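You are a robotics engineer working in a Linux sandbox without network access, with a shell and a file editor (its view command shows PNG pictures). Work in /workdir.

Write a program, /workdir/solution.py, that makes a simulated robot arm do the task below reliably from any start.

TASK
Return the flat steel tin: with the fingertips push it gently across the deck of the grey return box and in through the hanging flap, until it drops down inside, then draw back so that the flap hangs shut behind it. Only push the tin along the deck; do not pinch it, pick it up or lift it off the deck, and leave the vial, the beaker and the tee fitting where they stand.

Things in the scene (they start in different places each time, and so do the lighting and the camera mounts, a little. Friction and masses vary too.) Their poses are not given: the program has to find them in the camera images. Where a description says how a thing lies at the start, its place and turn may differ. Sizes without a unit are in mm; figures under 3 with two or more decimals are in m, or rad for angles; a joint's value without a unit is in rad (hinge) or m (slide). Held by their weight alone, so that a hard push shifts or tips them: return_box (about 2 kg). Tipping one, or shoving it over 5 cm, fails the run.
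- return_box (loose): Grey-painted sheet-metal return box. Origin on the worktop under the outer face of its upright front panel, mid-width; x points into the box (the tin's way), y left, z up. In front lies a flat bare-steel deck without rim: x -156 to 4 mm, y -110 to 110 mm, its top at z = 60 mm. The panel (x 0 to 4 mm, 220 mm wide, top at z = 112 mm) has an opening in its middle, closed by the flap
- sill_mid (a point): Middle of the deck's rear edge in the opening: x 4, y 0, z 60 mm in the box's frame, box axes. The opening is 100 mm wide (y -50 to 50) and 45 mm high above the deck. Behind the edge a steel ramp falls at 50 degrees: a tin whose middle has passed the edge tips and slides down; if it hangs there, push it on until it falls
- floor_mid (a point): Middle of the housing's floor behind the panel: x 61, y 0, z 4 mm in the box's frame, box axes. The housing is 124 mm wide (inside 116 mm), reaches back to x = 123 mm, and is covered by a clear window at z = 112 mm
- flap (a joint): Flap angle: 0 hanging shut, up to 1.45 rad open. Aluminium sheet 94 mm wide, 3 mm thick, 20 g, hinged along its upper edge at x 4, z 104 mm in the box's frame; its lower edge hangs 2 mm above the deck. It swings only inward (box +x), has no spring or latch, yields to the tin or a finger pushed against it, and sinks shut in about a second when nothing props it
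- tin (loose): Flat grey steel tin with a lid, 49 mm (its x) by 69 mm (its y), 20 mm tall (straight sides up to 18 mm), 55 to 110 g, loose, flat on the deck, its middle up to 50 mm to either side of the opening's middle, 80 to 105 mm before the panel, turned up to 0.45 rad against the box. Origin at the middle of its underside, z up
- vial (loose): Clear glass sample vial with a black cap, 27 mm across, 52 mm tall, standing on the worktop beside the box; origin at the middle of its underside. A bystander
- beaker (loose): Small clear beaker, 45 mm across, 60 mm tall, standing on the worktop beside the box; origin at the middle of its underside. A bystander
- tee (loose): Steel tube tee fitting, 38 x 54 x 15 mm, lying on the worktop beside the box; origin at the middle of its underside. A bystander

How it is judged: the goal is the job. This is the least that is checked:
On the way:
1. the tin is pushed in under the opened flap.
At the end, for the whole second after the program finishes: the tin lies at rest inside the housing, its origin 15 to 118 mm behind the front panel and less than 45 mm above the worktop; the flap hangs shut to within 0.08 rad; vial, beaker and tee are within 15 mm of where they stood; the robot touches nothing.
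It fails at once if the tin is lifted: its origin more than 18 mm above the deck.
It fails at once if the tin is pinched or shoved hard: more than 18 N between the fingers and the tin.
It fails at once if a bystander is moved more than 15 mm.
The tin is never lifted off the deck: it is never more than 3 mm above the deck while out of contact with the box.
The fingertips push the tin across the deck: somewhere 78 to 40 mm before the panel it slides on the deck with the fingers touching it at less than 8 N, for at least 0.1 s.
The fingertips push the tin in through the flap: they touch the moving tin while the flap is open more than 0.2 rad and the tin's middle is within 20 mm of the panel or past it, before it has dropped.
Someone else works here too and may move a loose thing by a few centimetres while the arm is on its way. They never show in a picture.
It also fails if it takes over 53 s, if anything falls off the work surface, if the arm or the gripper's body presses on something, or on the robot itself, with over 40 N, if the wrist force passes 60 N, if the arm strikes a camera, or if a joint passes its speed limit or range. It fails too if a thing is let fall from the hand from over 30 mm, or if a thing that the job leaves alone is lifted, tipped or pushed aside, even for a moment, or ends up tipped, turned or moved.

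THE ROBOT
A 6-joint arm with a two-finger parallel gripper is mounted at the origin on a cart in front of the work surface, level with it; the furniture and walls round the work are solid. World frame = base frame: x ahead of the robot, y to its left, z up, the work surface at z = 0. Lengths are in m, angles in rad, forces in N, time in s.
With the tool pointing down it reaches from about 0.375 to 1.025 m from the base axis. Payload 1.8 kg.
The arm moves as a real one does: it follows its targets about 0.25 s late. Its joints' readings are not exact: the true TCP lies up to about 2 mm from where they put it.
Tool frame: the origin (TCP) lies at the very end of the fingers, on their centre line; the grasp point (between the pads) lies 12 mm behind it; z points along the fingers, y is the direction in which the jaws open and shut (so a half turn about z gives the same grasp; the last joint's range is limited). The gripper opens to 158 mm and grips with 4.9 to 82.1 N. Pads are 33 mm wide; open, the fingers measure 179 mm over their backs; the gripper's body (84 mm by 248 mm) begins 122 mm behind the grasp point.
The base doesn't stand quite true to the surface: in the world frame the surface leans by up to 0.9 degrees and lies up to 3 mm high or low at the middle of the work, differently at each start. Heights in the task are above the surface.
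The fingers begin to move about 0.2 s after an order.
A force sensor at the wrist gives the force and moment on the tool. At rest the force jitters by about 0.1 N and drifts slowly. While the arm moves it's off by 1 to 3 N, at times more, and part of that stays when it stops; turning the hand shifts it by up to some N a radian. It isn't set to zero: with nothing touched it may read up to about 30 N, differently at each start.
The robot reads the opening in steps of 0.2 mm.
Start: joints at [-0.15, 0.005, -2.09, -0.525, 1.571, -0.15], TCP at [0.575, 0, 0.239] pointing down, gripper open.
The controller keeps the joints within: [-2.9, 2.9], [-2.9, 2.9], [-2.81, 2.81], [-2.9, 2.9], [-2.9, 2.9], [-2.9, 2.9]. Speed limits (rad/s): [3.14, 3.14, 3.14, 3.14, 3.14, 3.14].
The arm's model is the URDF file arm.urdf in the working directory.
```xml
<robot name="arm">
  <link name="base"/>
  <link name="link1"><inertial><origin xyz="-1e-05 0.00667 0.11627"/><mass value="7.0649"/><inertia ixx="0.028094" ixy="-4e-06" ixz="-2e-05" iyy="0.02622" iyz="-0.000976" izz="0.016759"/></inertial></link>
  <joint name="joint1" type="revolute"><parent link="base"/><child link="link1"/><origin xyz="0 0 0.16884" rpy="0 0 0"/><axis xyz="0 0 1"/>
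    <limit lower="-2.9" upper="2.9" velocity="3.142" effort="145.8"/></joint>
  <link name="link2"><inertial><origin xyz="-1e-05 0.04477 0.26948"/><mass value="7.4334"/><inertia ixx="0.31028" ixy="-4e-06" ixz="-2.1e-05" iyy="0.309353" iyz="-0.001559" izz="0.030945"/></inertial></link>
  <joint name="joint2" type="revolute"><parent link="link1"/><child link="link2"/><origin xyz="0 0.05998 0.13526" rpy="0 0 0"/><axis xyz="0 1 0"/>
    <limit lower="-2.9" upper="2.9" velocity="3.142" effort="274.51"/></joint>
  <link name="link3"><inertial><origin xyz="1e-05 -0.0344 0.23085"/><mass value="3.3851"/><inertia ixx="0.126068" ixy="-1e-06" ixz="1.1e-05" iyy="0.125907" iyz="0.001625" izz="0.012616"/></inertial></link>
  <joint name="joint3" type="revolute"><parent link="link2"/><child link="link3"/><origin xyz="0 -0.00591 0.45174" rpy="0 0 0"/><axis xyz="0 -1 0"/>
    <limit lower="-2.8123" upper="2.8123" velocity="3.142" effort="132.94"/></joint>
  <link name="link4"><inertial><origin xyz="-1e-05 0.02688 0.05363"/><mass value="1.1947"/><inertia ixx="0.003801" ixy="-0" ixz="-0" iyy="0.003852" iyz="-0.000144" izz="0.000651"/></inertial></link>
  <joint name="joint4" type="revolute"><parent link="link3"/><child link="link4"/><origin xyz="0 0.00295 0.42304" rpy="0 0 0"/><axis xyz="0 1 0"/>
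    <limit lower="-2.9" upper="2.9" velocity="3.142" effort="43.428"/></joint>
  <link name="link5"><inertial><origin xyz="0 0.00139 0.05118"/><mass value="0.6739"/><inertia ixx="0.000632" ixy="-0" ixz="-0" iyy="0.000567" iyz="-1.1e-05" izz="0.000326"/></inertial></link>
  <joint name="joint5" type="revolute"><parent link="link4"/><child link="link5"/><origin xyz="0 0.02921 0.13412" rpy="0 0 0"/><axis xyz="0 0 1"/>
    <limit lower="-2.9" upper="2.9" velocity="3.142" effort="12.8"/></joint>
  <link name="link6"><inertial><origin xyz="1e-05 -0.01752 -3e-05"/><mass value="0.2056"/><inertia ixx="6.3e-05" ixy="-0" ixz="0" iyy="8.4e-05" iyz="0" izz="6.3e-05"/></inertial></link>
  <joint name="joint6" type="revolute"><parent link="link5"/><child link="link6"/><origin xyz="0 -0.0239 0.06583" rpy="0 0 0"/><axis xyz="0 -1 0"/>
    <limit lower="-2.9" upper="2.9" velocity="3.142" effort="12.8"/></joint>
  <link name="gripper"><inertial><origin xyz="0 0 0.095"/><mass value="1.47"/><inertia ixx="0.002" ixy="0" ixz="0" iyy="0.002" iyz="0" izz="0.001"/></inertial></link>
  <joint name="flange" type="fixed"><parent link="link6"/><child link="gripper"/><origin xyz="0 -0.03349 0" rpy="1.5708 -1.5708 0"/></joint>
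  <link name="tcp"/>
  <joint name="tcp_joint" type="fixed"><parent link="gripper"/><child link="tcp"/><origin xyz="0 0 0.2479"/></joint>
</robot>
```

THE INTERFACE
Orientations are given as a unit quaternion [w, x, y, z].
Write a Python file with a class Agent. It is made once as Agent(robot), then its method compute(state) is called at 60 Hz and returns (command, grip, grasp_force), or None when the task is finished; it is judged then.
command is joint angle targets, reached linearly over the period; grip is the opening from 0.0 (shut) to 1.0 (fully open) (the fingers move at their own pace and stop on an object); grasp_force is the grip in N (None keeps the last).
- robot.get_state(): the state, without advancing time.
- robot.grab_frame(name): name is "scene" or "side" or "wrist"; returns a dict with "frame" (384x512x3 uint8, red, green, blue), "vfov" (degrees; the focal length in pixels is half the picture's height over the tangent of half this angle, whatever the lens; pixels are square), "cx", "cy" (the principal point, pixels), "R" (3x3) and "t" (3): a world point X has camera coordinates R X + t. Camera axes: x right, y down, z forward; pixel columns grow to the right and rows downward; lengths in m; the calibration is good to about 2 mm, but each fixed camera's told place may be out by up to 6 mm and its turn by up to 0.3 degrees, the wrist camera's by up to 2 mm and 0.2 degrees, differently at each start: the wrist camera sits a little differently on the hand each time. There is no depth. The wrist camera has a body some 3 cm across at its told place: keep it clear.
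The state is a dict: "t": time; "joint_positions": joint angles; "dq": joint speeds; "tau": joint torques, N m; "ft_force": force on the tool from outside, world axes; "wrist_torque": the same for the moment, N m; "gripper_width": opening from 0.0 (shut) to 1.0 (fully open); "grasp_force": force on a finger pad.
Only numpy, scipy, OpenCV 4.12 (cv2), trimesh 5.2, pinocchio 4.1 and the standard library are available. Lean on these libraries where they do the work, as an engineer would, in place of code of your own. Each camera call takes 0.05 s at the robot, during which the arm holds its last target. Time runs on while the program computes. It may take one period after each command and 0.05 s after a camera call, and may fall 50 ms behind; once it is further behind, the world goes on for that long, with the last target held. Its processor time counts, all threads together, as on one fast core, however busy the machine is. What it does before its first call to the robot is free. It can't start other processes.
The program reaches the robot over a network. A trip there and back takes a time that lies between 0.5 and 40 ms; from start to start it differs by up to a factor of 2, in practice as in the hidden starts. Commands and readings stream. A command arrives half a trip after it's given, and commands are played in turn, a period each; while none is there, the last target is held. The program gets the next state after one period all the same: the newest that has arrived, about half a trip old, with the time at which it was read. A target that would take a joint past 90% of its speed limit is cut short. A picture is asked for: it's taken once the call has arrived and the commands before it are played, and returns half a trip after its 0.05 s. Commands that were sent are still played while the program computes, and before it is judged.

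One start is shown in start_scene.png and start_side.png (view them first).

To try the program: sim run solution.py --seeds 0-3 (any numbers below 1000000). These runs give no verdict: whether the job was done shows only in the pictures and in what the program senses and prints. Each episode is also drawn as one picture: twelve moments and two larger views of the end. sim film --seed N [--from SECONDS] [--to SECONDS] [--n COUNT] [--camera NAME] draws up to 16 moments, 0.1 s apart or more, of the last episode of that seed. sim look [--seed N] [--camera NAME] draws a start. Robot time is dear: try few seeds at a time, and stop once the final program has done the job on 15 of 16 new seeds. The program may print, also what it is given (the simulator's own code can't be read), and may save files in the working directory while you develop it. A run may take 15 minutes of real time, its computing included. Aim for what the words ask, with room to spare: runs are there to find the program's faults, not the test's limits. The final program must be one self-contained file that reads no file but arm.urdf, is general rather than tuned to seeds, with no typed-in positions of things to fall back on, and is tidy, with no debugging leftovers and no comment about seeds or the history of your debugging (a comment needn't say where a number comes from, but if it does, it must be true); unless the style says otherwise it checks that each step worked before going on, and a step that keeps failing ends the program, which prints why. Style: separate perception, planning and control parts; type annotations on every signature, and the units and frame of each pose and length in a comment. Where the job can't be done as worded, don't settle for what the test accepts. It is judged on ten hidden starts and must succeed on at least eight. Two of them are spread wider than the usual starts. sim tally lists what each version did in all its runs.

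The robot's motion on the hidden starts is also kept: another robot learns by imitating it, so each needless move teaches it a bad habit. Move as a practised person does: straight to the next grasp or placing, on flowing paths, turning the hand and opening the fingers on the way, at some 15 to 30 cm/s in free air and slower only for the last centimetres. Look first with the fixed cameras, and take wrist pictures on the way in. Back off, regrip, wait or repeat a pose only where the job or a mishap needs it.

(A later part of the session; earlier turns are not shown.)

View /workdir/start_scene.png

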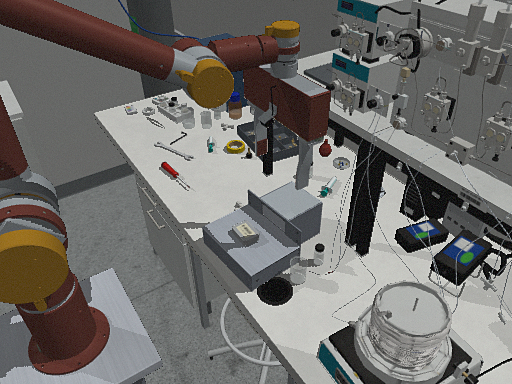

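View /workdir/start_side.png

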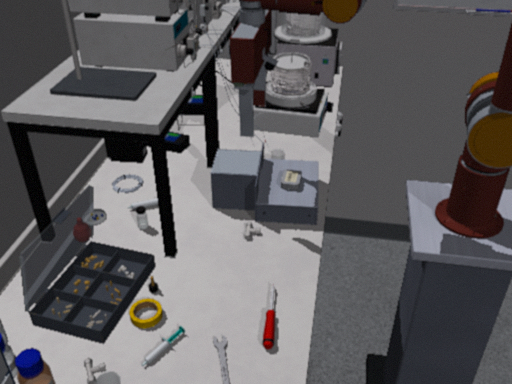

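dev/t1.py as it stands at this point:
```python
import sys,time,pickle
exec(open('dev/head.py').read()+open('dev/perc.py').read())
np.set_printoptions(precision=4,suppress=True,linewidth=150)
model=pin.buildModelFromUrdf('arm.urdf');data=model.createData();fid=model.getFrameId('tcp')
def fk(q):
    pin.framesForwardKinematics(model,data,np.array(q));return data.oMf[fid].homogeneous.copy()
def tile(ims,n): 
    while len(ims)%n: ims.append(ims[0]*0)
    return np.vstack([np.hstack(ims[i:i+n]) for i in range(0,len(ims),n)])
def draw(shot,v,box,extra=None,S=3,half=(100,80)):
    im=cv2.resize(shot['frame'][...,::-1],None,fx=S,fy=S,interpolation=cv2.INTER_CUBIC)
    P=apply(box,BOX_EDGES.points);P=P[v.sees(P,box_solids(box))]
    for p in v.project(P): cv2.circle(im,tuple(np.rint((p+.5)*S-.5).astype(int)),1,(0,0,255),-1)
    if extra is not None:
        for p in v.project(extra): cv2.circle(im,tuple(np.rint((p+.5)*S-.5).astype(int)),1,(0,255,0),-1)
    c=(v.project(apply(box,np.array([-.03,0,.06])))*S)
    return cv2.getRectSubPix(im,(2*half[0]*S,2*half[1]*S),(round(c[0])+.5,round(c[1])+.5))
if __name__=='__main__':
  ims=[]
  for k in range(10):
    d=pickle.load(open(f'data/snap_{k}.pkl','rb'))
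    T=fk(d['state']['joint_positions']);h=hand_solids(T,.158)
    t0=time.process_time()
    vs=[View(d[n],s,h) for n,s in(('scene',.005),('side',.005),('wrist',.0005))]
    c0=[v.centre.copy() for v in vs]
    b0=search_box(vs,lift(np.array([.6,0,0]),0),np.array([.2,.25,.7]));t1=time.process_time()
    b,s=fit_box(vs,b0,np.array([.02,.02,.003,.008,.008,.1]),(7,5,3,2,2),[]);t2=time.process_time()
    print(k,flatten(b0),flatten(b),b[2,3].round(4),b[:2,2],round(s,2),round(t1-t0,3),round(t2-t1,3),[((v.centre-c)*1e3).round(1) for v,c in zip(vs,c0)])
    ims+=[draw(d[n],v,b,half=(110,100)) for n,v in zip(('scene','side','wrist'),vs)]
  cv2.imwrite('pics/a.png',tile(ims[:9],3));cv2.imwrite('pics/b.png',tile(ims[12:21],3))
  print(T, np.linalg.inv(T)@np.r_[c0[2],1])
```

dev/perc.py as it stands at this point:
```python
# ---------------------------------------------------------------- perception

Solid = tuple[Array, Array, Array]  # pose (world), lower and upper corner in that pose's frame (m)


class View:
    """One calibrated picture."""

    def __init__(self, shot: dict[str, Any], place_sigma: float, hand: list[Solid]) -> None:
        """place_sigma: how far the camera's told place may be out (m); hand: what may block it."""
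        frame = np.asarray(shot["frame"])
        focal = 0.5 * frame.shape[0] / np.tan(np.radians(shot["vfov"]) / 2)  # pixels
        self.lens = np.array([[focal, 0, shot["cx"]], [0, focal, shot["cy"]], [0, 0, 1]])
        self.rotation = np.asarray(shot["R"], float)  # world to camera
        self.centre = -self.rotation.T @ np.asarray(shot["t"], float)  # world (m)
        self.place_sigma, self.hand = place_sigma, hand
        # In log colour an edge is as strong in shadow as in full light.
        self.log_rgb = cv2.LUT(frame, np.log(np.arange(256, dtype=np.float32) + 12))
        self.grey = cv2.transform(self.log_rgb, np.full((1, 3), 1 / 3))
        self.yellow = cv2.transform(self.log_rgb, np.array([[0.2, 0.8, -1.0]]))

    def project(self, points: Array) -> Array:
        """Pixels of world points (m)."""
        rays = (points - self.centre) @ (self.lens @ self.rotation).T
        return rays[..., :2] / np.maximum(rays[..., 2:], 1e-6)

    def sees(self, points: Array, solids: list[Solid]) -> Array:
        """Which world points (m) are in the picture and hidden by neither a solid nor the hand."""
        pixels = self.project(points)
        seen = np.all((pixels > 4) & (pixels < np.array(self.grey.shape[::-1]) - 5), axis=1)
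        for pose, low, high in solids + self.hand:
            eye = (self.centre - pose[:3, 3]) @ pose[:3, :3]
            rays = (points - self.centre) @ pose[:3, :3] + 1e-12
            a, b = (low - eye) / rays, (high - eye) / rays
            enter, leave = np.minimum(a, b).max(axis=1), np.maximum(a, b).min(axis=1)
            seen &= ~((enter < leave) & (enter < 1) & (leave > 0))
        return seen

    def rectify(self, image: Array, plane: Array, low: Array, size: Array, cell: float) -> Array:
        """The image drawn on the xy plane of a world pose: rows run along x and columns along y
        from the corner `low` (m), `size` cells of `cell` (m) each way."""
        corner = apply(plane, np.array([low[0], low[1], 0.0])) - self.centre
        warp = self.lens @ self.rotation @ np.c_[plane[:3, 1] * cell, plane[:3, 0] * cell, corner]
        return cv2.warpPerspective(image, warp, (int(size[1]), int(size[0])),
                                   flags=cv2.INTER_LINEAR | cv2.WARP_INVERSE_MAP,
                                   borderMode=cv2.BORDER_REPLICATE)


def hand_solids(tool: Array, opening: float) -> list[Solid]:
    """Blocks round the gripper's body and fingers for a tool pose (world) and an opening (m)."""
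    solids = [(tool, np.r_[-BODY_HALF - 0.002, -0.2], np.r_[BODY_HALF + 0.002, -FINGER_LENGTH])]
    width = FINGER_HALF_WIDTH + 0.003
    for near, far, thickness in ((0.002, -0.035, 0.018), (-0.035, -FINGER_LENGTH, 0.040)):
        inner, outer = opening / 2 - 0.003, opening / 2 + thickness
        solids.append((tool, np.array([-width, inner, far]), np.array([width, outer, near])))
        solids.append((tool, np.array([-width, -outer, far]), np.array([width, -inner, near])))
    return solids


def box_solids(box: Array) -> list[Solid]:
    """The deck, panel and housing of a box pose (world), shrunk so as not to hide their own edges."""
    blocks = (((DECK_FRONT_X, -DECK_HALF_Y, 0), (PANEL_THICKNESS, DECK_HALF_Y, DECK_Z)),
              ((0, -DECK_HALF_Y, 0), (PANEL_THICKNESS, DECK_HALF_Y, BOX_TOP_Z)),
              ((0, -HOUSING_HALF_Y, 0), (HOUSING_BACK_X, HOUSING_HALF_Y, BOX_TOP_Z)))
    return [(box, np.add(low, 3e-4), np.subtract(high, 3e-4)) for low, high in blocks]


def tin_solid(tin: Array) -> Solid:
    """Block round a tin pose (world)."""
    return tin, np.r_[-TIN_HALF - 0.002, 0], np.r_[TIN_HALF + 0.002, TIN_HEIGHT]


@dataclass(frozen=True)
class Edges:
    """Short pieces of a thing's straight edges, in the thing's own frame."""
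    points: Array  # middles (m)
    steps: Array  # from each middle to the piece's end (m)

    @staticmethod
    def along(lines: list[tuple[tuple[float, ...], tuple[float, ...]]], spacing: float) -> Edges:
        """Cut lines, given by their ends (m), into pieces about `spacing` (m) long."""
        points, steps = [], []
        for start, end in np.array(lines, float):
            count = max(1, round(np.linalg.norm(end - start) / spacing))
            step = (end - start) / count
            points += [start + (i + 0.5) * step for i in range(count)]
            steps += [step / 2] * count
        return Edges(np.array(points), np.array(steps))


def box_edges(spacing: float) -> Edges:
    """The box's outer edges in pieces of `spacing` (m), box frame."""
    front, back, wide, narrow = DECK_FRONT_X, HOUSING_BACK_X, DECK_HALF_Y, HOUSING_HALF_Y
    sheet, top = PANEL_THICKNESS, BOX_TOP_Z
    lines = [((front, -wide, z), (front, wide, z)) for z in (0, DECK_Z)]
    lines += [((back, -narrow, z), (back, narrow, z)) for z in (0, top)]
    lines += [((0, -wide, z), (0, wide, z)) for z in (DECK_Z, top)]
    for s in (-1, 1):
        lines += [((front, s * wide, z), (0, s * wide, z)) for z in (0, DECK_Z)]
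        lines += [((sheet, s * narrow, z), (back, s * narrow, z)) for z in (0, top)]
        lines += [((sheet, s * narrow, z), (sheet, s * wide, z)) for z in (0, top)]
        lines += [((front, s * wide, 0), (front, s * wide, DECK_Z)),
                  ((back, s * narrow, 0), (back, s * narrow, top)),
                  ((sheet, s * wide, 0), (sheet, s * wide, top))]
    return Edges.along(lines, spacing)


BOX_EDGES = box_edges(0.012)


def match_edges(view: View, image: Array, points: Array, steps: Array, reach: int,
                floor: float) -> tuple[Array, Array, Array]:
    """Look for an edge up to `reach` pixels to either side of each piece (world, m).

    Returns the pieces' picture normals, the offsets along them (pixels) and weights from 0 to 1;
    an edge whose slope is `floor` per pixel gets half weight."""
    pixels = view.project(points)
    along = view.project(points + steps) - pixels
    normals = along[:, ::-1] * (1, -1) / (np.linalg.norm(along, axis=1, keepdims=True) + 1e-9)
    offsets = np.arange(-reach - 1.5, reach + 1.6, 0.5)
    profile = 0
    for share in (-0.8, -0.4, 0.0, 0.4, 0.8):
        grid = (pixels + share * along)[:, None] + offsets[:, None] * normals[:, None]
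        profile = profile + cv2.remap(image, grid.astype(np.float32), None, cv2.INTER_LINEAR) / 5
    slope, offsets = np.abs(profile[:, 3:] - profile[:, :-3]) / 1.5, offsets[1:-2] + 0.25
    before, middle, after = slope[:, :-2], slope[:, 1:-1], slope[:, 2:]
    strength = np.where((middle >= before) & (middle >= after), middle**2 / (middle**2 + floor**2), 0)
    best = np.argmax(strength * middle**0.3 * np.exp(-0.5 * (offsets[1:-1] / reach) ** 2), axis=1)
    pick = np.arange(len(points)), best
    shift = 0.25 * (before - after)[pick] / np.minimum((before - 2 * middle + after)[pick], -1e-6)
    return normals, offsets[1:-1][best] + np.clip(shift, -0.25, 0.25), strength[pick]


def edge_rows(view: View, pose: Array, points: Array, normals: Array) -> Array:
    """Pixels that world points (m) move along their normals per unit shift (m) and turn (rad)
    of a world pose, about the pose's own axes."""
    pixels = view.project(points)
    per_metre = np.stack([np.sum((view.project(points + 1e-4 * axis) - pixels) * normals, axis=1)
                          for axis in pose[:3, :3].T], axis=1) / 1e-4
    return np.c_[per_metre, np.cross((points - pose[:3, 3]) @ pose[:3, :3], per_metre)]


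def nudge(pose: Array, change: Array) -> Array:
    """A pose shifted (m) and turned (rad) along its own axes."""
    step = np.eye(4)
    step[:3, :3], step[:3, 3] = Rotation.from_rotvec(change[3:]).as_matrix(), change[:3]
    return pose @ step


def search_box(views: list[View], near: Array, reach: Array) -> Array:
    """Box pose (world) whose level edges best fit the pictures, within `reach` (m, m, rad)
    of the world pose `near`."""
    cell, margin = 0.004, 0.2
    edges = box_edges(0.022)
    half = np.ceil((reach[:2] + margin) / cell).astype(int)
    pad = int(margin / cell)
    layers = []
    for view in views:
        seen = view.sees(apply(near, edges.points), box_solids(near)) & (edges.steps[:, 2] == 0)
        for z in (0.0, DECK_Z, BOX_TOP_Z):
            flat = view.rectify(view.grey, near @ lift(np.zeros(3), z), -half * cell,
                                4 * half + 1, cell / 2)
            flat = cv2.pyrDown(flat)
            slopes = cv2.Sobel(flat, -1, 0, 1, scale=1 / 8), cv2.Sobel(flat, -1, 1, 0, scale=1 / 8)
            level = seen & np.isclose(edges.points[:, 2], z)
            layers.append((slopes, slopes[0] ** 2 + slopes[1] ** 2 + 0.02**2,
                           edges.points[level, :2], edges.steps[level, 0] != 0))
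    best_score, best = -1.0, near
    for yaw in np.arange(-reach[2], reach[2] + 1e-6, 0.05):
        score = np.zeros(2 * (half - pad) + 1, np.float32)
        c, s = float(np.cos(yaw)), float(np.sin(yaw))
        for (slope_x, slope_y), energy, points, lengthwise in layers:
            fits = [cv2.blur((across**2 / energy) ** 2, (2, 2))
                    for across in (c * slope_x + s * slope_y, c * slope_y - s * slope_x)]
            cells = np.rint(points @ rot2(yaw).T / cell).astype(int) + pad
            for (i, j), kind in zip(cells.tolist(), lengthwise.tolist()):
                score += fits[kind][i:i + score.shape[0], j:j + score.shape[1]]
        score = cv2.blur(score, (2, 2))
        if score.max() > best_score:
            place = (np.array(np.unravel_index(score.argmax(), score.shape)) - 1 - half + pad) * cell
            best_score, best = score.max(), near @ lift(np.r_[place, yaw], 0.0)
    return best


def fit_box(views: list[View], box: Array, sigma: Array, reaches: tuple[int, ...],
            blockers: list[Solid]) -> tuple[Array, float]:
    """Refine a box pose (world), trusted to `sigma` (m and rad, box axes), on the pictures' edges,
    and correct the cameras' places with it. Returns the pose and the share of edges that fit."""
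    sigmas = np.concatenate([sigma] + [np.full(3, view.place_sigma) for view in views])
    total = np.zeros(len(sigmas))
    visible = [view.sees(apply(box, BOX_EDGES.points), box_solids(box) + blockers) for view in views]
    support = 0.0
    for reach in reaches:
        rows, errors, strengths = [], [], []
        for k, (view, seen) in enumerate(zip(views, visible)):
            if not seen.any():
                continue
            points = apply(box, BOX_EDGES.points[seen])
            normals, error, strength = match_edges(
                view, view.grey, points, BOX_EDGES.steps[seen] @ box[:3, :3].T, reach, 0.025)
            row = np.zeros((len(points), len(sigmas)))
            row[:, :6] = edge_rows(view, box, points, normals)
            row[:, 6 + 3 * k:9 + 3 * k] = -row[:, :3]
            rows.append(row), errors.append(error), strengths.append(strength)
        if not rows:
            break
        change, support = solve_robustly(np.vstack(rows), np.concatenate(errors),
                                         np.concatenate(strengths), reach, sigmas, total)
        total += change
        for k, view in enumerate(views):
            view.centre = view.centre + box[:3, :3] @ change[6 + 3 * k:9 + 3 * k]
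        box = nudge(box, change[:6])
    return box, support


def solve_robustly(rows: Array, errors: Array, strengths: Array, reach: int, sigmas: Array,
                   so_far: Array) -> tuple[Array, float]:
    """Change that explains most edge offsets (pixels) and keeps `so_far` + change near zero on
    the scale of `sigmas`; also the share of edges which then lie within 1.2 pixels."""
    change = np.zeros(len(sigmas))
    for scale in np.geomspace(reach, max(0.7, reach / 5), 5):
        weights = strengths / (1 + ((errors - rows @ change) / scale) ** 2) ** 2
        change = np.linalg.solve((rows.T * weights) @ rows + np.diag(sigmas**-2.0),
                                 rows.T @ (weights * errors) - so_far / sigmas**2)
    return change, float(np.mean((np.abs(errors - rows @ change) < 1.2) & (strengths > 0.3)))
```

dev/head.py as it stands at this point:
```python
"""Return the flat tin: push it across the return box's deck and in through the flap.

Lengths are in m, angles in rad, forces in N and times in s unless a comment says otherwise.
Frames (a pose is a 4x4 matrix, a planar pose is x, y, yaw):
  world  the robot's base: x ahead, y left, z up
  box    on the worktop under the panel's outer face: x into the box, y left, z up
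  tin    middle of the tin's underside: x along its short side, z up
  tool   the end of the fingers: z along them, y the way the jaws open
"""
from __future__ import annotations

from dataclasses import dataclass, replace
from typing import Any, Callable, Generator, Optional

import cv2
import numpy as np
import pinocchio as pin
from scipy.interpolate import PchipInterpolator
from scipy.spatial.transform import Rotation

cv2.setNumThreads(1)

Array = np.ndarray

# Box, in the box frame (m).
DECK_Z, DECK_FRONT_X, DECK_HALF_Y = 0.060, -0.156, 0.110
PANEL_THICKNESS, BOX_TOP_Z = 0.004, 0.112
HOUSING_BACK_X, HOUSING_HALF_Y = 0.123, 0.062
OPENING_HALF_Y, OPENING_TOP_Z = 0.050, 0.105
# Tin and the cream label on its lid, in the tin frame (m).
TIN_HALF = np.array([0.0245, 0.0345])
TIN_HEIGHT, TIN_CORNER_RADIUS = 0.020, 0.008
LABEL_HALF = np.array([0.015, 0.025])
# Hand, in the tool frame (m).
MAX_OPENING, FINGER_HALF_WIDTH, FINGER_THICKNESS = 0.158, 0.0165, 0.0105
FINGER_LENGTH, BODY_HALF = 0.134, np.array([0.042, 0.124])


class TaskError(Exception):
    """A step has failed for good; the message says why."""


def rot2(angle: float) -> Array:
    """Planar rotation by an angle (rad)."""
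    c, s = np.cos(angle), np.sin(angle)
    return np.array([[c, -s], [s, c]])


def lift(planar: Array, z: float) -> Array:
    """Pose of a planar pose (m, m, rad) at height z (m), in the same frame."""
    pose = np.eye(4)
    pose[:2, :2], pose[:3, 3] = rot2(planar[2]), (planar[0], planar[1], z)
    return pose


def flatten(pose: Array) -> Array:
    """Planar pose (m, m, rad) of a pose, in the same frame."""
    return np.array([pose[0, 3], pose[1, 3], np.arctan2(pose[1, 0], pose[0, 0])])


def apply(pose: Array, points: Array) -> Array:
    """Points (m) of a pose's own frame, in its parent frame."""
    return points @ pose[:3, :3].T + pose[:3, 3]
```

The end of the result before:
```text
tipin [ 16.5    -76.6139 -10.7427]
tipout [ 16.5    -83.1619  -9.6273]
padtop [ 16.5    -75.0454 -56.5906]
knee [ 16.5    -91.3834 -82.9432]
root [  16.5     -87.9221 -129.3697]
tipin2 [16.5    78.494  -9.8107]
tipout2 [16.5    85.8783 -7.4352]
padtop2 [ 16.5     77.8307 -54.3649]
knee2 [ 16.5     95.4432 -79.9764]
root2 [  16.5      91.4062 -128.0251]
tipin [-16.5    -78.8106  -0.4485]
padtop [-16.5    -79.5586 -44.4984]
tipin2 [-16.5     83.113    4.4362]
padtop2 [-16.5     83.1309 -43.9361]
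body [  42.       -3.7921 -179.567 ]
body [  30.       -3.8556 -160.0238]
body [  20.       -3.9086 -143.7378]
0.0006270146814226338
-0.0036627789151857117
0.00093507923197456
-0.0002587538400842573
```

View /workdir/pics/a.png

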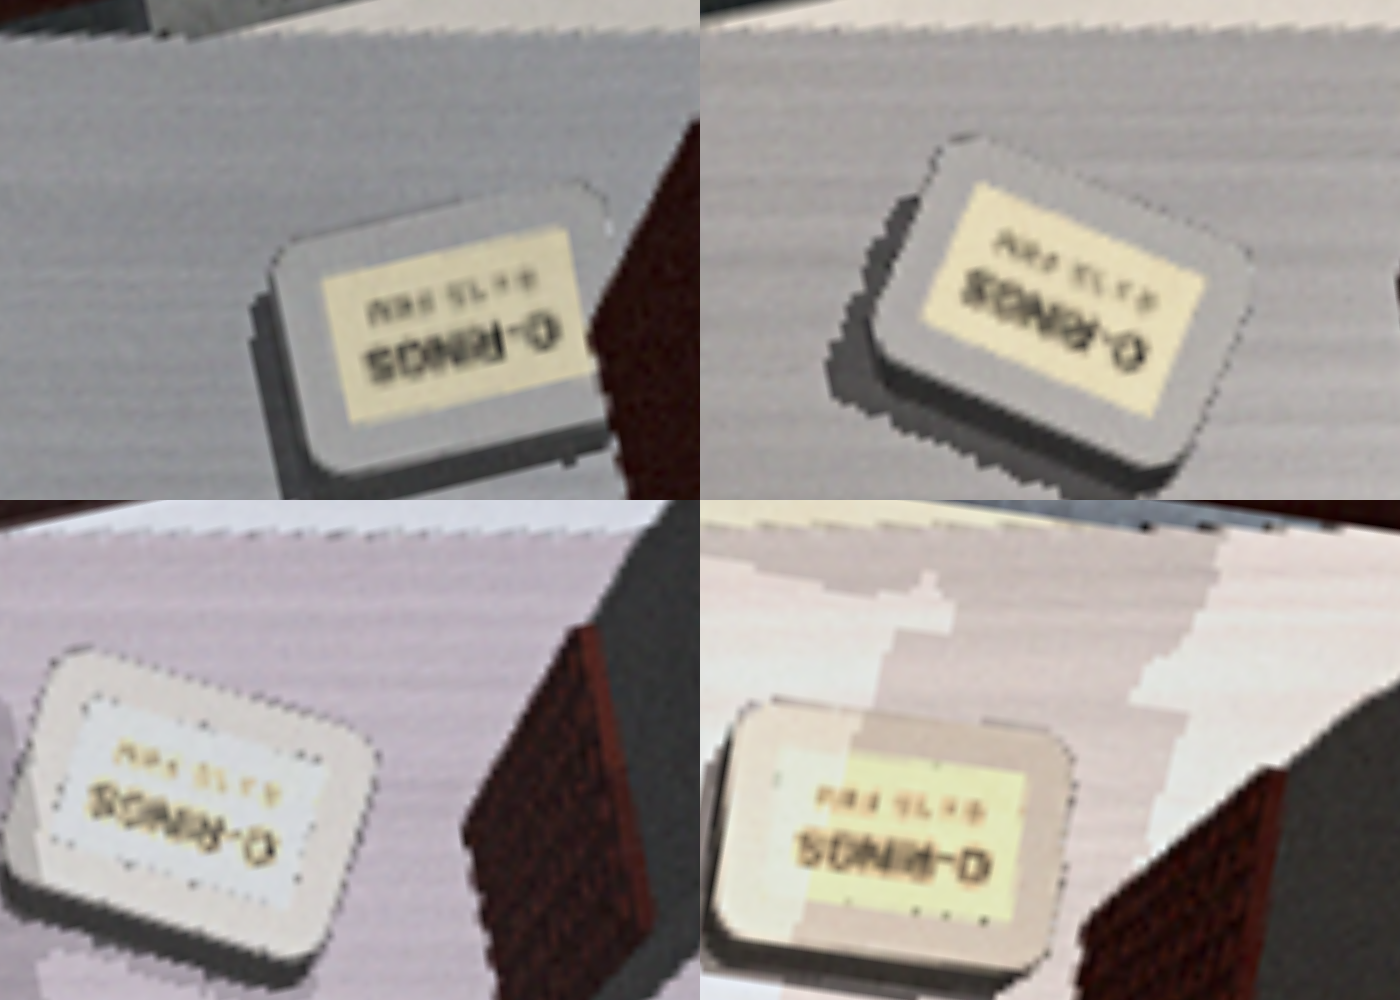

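```bash
cd /workdir; python - <<'E'
s=open('dev/perc.py').read()
def cut(s,a,b,new):
    i=s.index(a); j=s.index(b,i) if b else len(s); return s[:i]+new+s[j:]
s=s.replace('''        self.grey = cv2.transform(self.log_rgb, np.full((1, 3), 1 / 3))
        self.yellow = cv2.transform(self.log_rgb, np.array([[0.2, 0.8, -1.0]]))
''','''        self.grey = cv2.transform(self.log_rgb, np.full((1, 3), 1 / 3))
''')
s=cut(s,'def hand_solids','def box_solids','''def hand_solids(tool: Array, opening: float) -> list[Solid]:
    """Blocks that cover the hand in pictures, for a tool pose (world) and an opening (m)."""
    solids = [(tool, np.array([-0.031, -0.124, -0.21]), np.array([0.031, 0.124, -0.156]))]
    width = FINGER_HALF_WIDTH + 0.001
    for near, far, thickness in ((0.001, -0.04, 0.014), (-0.04, -0.156, 0.022)):
        inner, outer = opening / 2 - 0.002, opening / 2 + thickness
        solids.append((tool, np.array([-width, inner, far]), np.array([width, outer, near])))
        solids.append((tool, np.array([-width, -outer, far]), np.array([width, -inner, near])))
    return solids


''')
s=s.replace('''    """The box's outer edges in pieces''','''    """The box's edges in pieces''')
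s=s.replace('''    for s in (-1, 1):
        lines += [((front, s * wide, z), (0''','''    lines += [((x, -narrow, top), (x, narrow, top)) for x in (sheet, back - sheet)]
    for s in (-1, 1):
        lines += [((sheet, s * (narrow - sheet), top), (back, s * (narrow - sheet), top))]
        lines += [((front, s * wide, z), (0''')
s=s.replace('''BOX_EDGES = box_edges(0.012)
''','''def tin_edges(spacing: float) -> Edges:
    """The straight edges of the tin's lid and label in pieces of `spacing` (m), tin frame."""
    lines = []
    for (x, y), corner, z in ((LABEL_HALF, 0.001, TIN_HEIGHT),
                              (TIN_HALF - 0.0007, TIN_CORNER_RADIUS, TIN_HEIGHT - 0.0007)):
        for s in (-1, 1):
            lines += [((s * x, corner - y, z), (s * x, y - corner, z)),
                      ((corner - x, s * y, z), (x - corner, s * y, z))]
    return Edges.along(lines, spacing)


BOX_EDGES, TIN_EDGES = box_edges(0.012), tin_edges(0.006)
''')
s=cut(s,'def match_edges','def edge_rows','''def match_edges(view: View, points: Array, steps: Array, reach: int) -> tuple[Array, Array, Array]:
    """The strongest few edges up to `reach` pixels to either side of each piece (world, m).

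    Returns the pieces' picture normals, the edges' offsets along them (pixels) and their
    strengths (0 to 1)."""
    pixels = view.project(points)
    along = view.project(points + steps) - pixels
    normals = along[:, ::-1] * (1, -1) / (np.linalg.norm(along, axis=1, keepdims=True) + 1e-9)
    offsets = np.arange(-reach - 1.5, reach + 1.6, 0.5)
    profile = 0
    for share in (-0.8, -0.4, 0.0, 0.4, 0.8):
        grid = (pixels + share * along)[:, None] + offsets[:, None] * normals[:, None]
        profile = profile + cv2.remap(view.log_rgb, grid.astype(np.float32), None, cv2.INTER_LINEAR)
    slope = np.sqrt(np.mean((profile[:, 3:] - profile[:, :-3]) ** 2, axis=2)) / (5 * 1.5)
    before, middle, after = slope[:, :-2], slope[:, 1:-1], slope[:, 2:]
    strength = middle**2 / (middle**2 + EDGE_SLOPE**2) * (middle / (middle.max(axis=1)[:, None] + 1e-6)) ** 0.3
    strength *= (middle >= before) & (middle >= after)
    peaks = offsets[2:-3] + 0.25 + np.clip(
        0.25 * (before - after) / np.minimum(before - 2 * middle + after, -1e-6), -0.25, 0.25)
    best = np.argsort(-strength, axis=1)[:, :3]
    return normals, np.take_along_axis(peaks, best, 1), np.take_along_axis(strength, best, 1)


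''')
s=s.replace('''

class View:''','''
EDGE_SLOPE = 0.03  # log brightness per pixel at which an edge counts half


class View:''')
s=s.replace('''match_edges(
                view, view.grey, points, BOX_EDGES.steps[seen] @ box[:3, :3].T, reach, 0.025)''','''match_edges(
                view, points, BOX_EDGES.steps[seen] @ box[:3, :3].T, reach)''')
s=cut(s,'def solve_robustly',None,'''def solve_robustly(rows: Array, offsets: Array, strengths: Array, reach: int, sigmas: Array,
                   so_far: Array) -> tuple[Array, float]:
    """Change that lays most pieces on one of their edges (pixels) and keeps `so_far` + change near
    zero on the scale of `sigmas`; also the share of pieces that then lie on an edge."""
    change = np.zeros(len(sigmas))
    for scale in np.geomspace(0.7 * reach, max(0.6, reach / 5), 6):
        odds = strengths * np.exp(-0.5 * ((offsets - (rows @ change)[:, None]) / scale) ** 2)
        odds /= odds.sum(axis=1, keepdims=True) + 0.3
        change = np.linalg.solve((rows.T * odds.sum(axis=1)) @ rows + np.diag(sigmas**-2.0),
                                 rows.T @ (odds * offsets).sum(axis=1) - so_far / sigmas**2)
    on_edge = (np.abs(offsets - (rows @ change)[:, None]) < 1.2) & (strengths > 0.25)
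    return change, float(on_edge.any(axis=1).mean())


class TinFinder:
    """Finds the tin by its label's colour, the print on it and the outlines of label and lid."""

    CELL = 0.002  # m
    HALF = 22  # cells from a template's middle to its rim
    YAWS = np.arange(-1.52, 1.57, 0.08)  # rad, box frame

    def __init__(self) -> None:
        self.templates = [self.template(yaw) for yaw in self.YAWS]

    def template(self, yaw: float) -> Array:
        """Weights for the four cues round a tin turned by `yaw` (rad) in the box frame."""
        axis = np.arange(-self.HALF, self.HALF + 1) * self.CELL
        spot = np.abs(np.stack(np.meshgrid(axis, axis, indexing="ij"), axis=-1) @ rot2(yaw))

        def within(half: Array) -> Array:
            return np.prod(np.clip((half - spot) / self.CELL + 0.5, 0, 1), axis=-1)

        def contrast(inner: Array, outer: Array) -> Array:
            return inner / inner.sum() - (outer - inner) / (outer - inner).sum()

        lid, outline = within(TIN_HALF - 0.003), 0
        for half in (LABEL_HALF, TIN_HALF):
            near = np.exp(-0.5 * ((spot - half) / 0.0015) ** 2) * (spot < half)[..., ::-1]
            outline = outline + near[..., 0] - near[..., 1]
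        outline = outline / np.abs(outline).sum()
        return np.dstack([contrast(within(LABEL_HALF), lid), contrast(within(PRINT_HALF), lid),
                          outline * np.cos(2 * yaw), outline * np.sin(2 * yaw)]).astype(np.float32)

    def cues(self, view: View, lid_plane: Array, low: Array, size: Array) -> Array:
        """Yellowness, dark print and edge direction (two parts) on the plane of the lid (world),
        for `size` cells from the corner `low` (m, on that plane)."""
        fine = view.rectify(view.log_rgb, lid_plane, low, 2 * size - 1, self.CELL / 2)
        grey = cv2.transform(fine, np.full((1, 3), 1 / 3))
        ink = cv2.morphologyEx(grey, cv2.MORPH_BLACKHAT, np.ones((7, 7), np.uint8))
        flat = cv2.pyrDown(fine)
        yellow = cv2.transform(flat, np.array([[0.2, 0.8, -1.0]]))
        yellow = np.clip((yellow - np.median(yellow)) / 0.2, -1, 1.5)
        dx, dy = cv2.Sobel(flat, -1, 0, 1, scale=1 / 8), cv2.Sobel(flat, -1, 1, 0, scale=1 / 8)
        xx, yy, xy = (cv2.transform(p, np.full((1, 3), 1 / 3)) for p in (dx * dx, dy * dy, dx * dy))
        energy = xx + yy + 0.02**2
        return np.dstack([yellow, cv2.pyrDown(np.minimum(ink / 0.2, 1.5)),
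                          2 * (xx - yy) / energy, 4 * xy / energy])

    def search(self, views: list[View], box: Array, near: Array, reach: Array) -> tuple[Array, float]:
        """Best planar tin pose (box frame) within `reach` (m, m, rad) of `near`, and its score."""
        half = np.ceil(reach[:2] / self.CELL).astype(int)
        size, low = 2 * (half + self.HALF) + 1, near[:2] - (half + self.HALF) * self.CELL
        lid_plane = box @ lift(np.zeros(3), DECK_Z + TIN_HEIGHT)
        coarse = np.stack(np.meshgrid(*(np.linspace(0, n - 1, n // 3) for n in size), [0.0],
                                      indexing="ij"), axis=-1)[:, :, 0] * self.CELL + np.r_[low, 0]
        total, count = 0, 0
        for view in views:
            seen = view.sees(apply(lid_plane, coarse.reshape(-1, 3)), box_solids(box))
            seen = cv2.resize(seen.reshape(coarse.shape[:2]).astype(np.float32), size[::-1].tolist())
            total = total + self.cues(view, lid_plane, low, size) * seen[..., None]
            count = count + seen[..., None]
        cues = (total / np.maximum(count, 1)).astype(np.float32)
        best_score, best = -np.inf, near
        for yaw, template in zip(self.YAWS, self.templates):
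            if abs(yaw - near[2]) <= reach[2]:
                _, score, _, (j, i) = cv2.minMaxLoc(cv2.matchTemplate(cues, template, cv2.TM_CCORR))
                if score > best_score:
                    best_score, best = score, np.r_[near[:2] + ((i, j) - half) * self.CELL, yaw]
        return best, best_score

    @staticmethod
    def fit(views: list[View], box: Array, tin: Array) -> tuple[Array, float]:
        """Refine a planar tin pose (box frame); also the share of its edges that are seen and fit."""
        sigmas, total, support = np.array([0.004, 0.004, 0.1]), np.zeros(3), 0.0
        for reach in (3, 2):
            pose = box @ lift(tin, DECK_Z)
            points, steps = apply(pose, TIN_EDGES.points), TIN_EDGES.steps @ pose[:3, :3].T
            rows, offsets, strengths = [], [], []
            for view in views:
                normals, offset, strength = match_edges(view, points, steps, reach)
                rows.append(edge_rows(view, pose, points, normals)[:, [0, 1, 5]])
                offsets.append(offset)
                strengths.append(strength * view.sees(points, box_solids(box))[:, None])
            change, support = solve_robustly(np.vstack(rows), np.vstack(offsets),
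                                             np.vstack(strengths), reach, sigmas, total)
            total += change
            tin = flatten(lift(tin, 0) @ lift(change, 0))
        return tin, support


''')
open('dev/perc.py','w').write(s)
h=open('dev/head.py').read()
h=h.replace("LABEL_HALF = np.array([0.015, 0.025])","LABEL_HALF, PRINT_HALF = np.array([0.015, 0.025]), np.array([0.009, 0.020])").replace("FINGER_LENGTH, BODY_HALF = 0.134, np.array([0.042, 0.124])\n","")
open('dev/head.py','w').write(h)
t=open('dev/t1.py').read()
t=t[:t.index("if __name__")]+'''if __name__=='__main__':
  ims=[];F=TinFinder()
  for k in range(10):
    d=pickle.load(open(f'data/snap_{k}.pkl','rb'))
    T=fk(d['state']['joint_positions']);h=hand_solids(T,.158)
    t0=time.process_time()
    vs=[View(d[n],s,h) for n,s in(('scene',.005),('side',.005),('wrist',.0005))]
    c0=[v.centre.copy() for v in vs]
    b0=search_box(vs,lift(np.array([.6,0,0]),0),np.array([.2,.25,.7]));t1=time.process_time()
    b,s=fit_box(vs,b0,np.array([.02,.02,.003,.008,.008,.1]),(7,5,3,2,2),[]);t2=time.process_time()
    A=(np.array([-.09,0,0]),np.array([.07,.1,1.]))
    tn,sc=F.search(vs,b,*A);tf,sp=F.fit(vs,b,tn);t3=time.process_time()
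    print(k,flatten(b),b[2,3].round(4),b[:2,2],round(s,2),np.round(np.diff([t0,t1,t2,t3]),3),tn,tf,round(sc,2),round(sp,2))
    for v in vs:
        a,sc=F.search([v],b,*A);a,sp=F.fit([v],b,a);print('      ',(a-tf)*[1e3,1e3,1],round(sc,2),round(sp,2), 'empty',round(F.search([v],b,np.array([-.08,-.07,0]),np.array([.04,.03,.5]))[1],2))
    ims+=[draw(d['wrist'],vs[2],b,apply(b@lift(tf,DECK_Z),TIN_EDGES.points),half=(110,110))]
  cv2.imwrite('pics/a.png',tile(ims[1:],3))
'''
open('dev/t1.py','w').write(t)
E
OMP_NUM_THREADS=1 python dev/t1.py
```

View /workdir/pics/a.png

```text
0 [0.5608 0.0575 0.0413] -0.002 [-0.0149  0.0018] 0.91 [0.085 0.016 0.074] [-0.102 -0.006 -0.32 ] [-0.1025 -0.007  -0.3022] 1.71 0.9
       [-0.4942 -0.2076 -0.006 ] 1.44 0.96 empty 0.38
       [-0.5668  3.6151 -0.0369] 1.6 0.85 empty 0.62
       [ 0.2439 -0.1636 -0.0011] 2.18 1.0 empty 0.38
1 [0.602  0.1402 0.2273] -0.0013 [ 0.0111 -0.0037] 0.96 [0.08  0.015 0.07 ] [-0.098 -0.008 -0.08 ] [-0.0974 -0.0084 -0.0803] 1.87 0.9
       [ 1.529   0.5168 -0.0167] 1.52 1.0 empty 0.52
       [ 0.2043 -0.0026  0.0092] 1.7 0.96 empty 0.61
       [-0.2786 -0.1033  0.0051] 2.19 0.74 empty 0.61
2 [ 0.5569  0.0444 -0.2389] 0.0011 [ 0.0032 -0.0054] 0.92 [0.077 0.014 0.069] [-0.084  0.042  0.24 ] [-0.0847  0.0414  0.2088] 2.01 0.91
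       [ 0.6157 -0.1243 -0.0339] 1.78 0.94 empty 0.31
       [-0.5292  2.8308 -0.0009] 1.78 0.93 empty 0.85
       [-0.1129 -0.1978  0.0096] 2.36 0.89 empty 0.28
3 [ 0.5697  0.0247 -0.2039] -0.0025 [-0.004  -0.0071] 0.93 [0.076 0.015 0.07 ] [-0.09   0.024 -0.4  ] [-0.0901  0.0228 -0.3978] 2.04 0.94
       [-0.1929 -0.4395 -0.0038] 1.87 0.96 empty 0.49
       [-2.0722  4.4011  0.0049] 1.78 0.83 empty 0.65
       [ 0.1667 -0.147  -0.0003] 2.52 1.0 empty 0.35
4 [ 0.5693  0.0699 -0.2039] 0.0011 [0.0086 0.002 ] 0.95 [0.08  0.015 0.072] [-0.09  -0.012 -0.24 ] [-0.0896 -0.0124 -0.2842] 1.65 0.91
       [-0.4233  0.0123 -0.007 ] 1.63 1.0 empty 0.48
       [-0.198   0.9183  0.0252] 1.87 0.76 empty 0.5
       [ 0.2861 -0.124  -0.004 ] 1.51 0.98 empty 0.45
5 [ 0.615  -0.0116 -0.0599] 0.0033 [ 0.0013 -0.0022] 0.93 [0.078 0.015 0.071] [-0.08   0.014 -0.16 ] [-0.0801  0.0131 -0.1498] 1.68 0.95
       [-0.4494 -0.0589 -0.0073] 1.64 1.0 empty 0.45
       [0.2336 3.1397 0.0041] 1.52 0.91 empty 0.55
       [ 0.2255 -0.1289 -0.0008] 1.89 0.93 empty 0.57
6 [ 0.6168  0.1058 -0.1053] -0.002 [-0.003  -0.0107] 0.96 [0.078 0.015 0.07 ] [-0.104 -0.012 -0.4  ] [-0.1037 -0.0117 -0.4063] 2.03 0.92
       [-0.6133 -1.2706  0.0094] 1.66 1.0 empty 0.5
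       [-0.3998  1.6515  0.0068] 1.9 0.98 empty 0.59
       [ 0.1251 -0.2447 -0.0034] 2.47 0.83 empty 0.47
7 [ 0.5669  0.1125 -0.1331] 0.0012 [-0.0059 -0.0102] 0.94 [0.079 0.015 0.071] [-0.098  0.038  0.32 ] [-0.0979  0.0371  0.2939] 1.83 0.74
       [ 0.1744 -0.1346 -0.0105] 1.69 1.0 empty 0.55
       [-0.8225  2.2528  0.0036] 1.97 0.87 empty 0.71
       [  26.3715 -108.9647   -0.2762] 0.59 0.65 empty 0.59
8 [0.5852 0.0544 0.1403] -0.0009 [0.007  0.0059] 0.95 [0.08  0.015 0.07 ] [-0.088  0.042  0.4  ] [-0.0872  0.0418  0.3755] 1.74 0.93
       [-0.346  -0.1178 -0.0022] 1.66 1.0 empty 0.52
       [1.7401 1.34   0.0626] 1.48 0.8 empty 0.44
       [-0.0456 -0.1141  0.0022] 2.18 1.0 empty 0.48
9 [0.5656 0.1144 0.1444] -0.0003 [0.0011 0.0033] 0.93 [0.079 0.015 0.07 ] [-0.084 -0.01  -0.08 ] [-0.0833 -0.011  -0.1074] 1.8 0.92
       [-0.5403 -0.482   0.0025] 1.73 0.94 empty 0.58
       [ 1.1415  5.4585 -0.0116] 1.61 0.85 empty 0.65
       [-0.0763 -0.0641  0.0027] 2.05 0.94 empty 0.31
```

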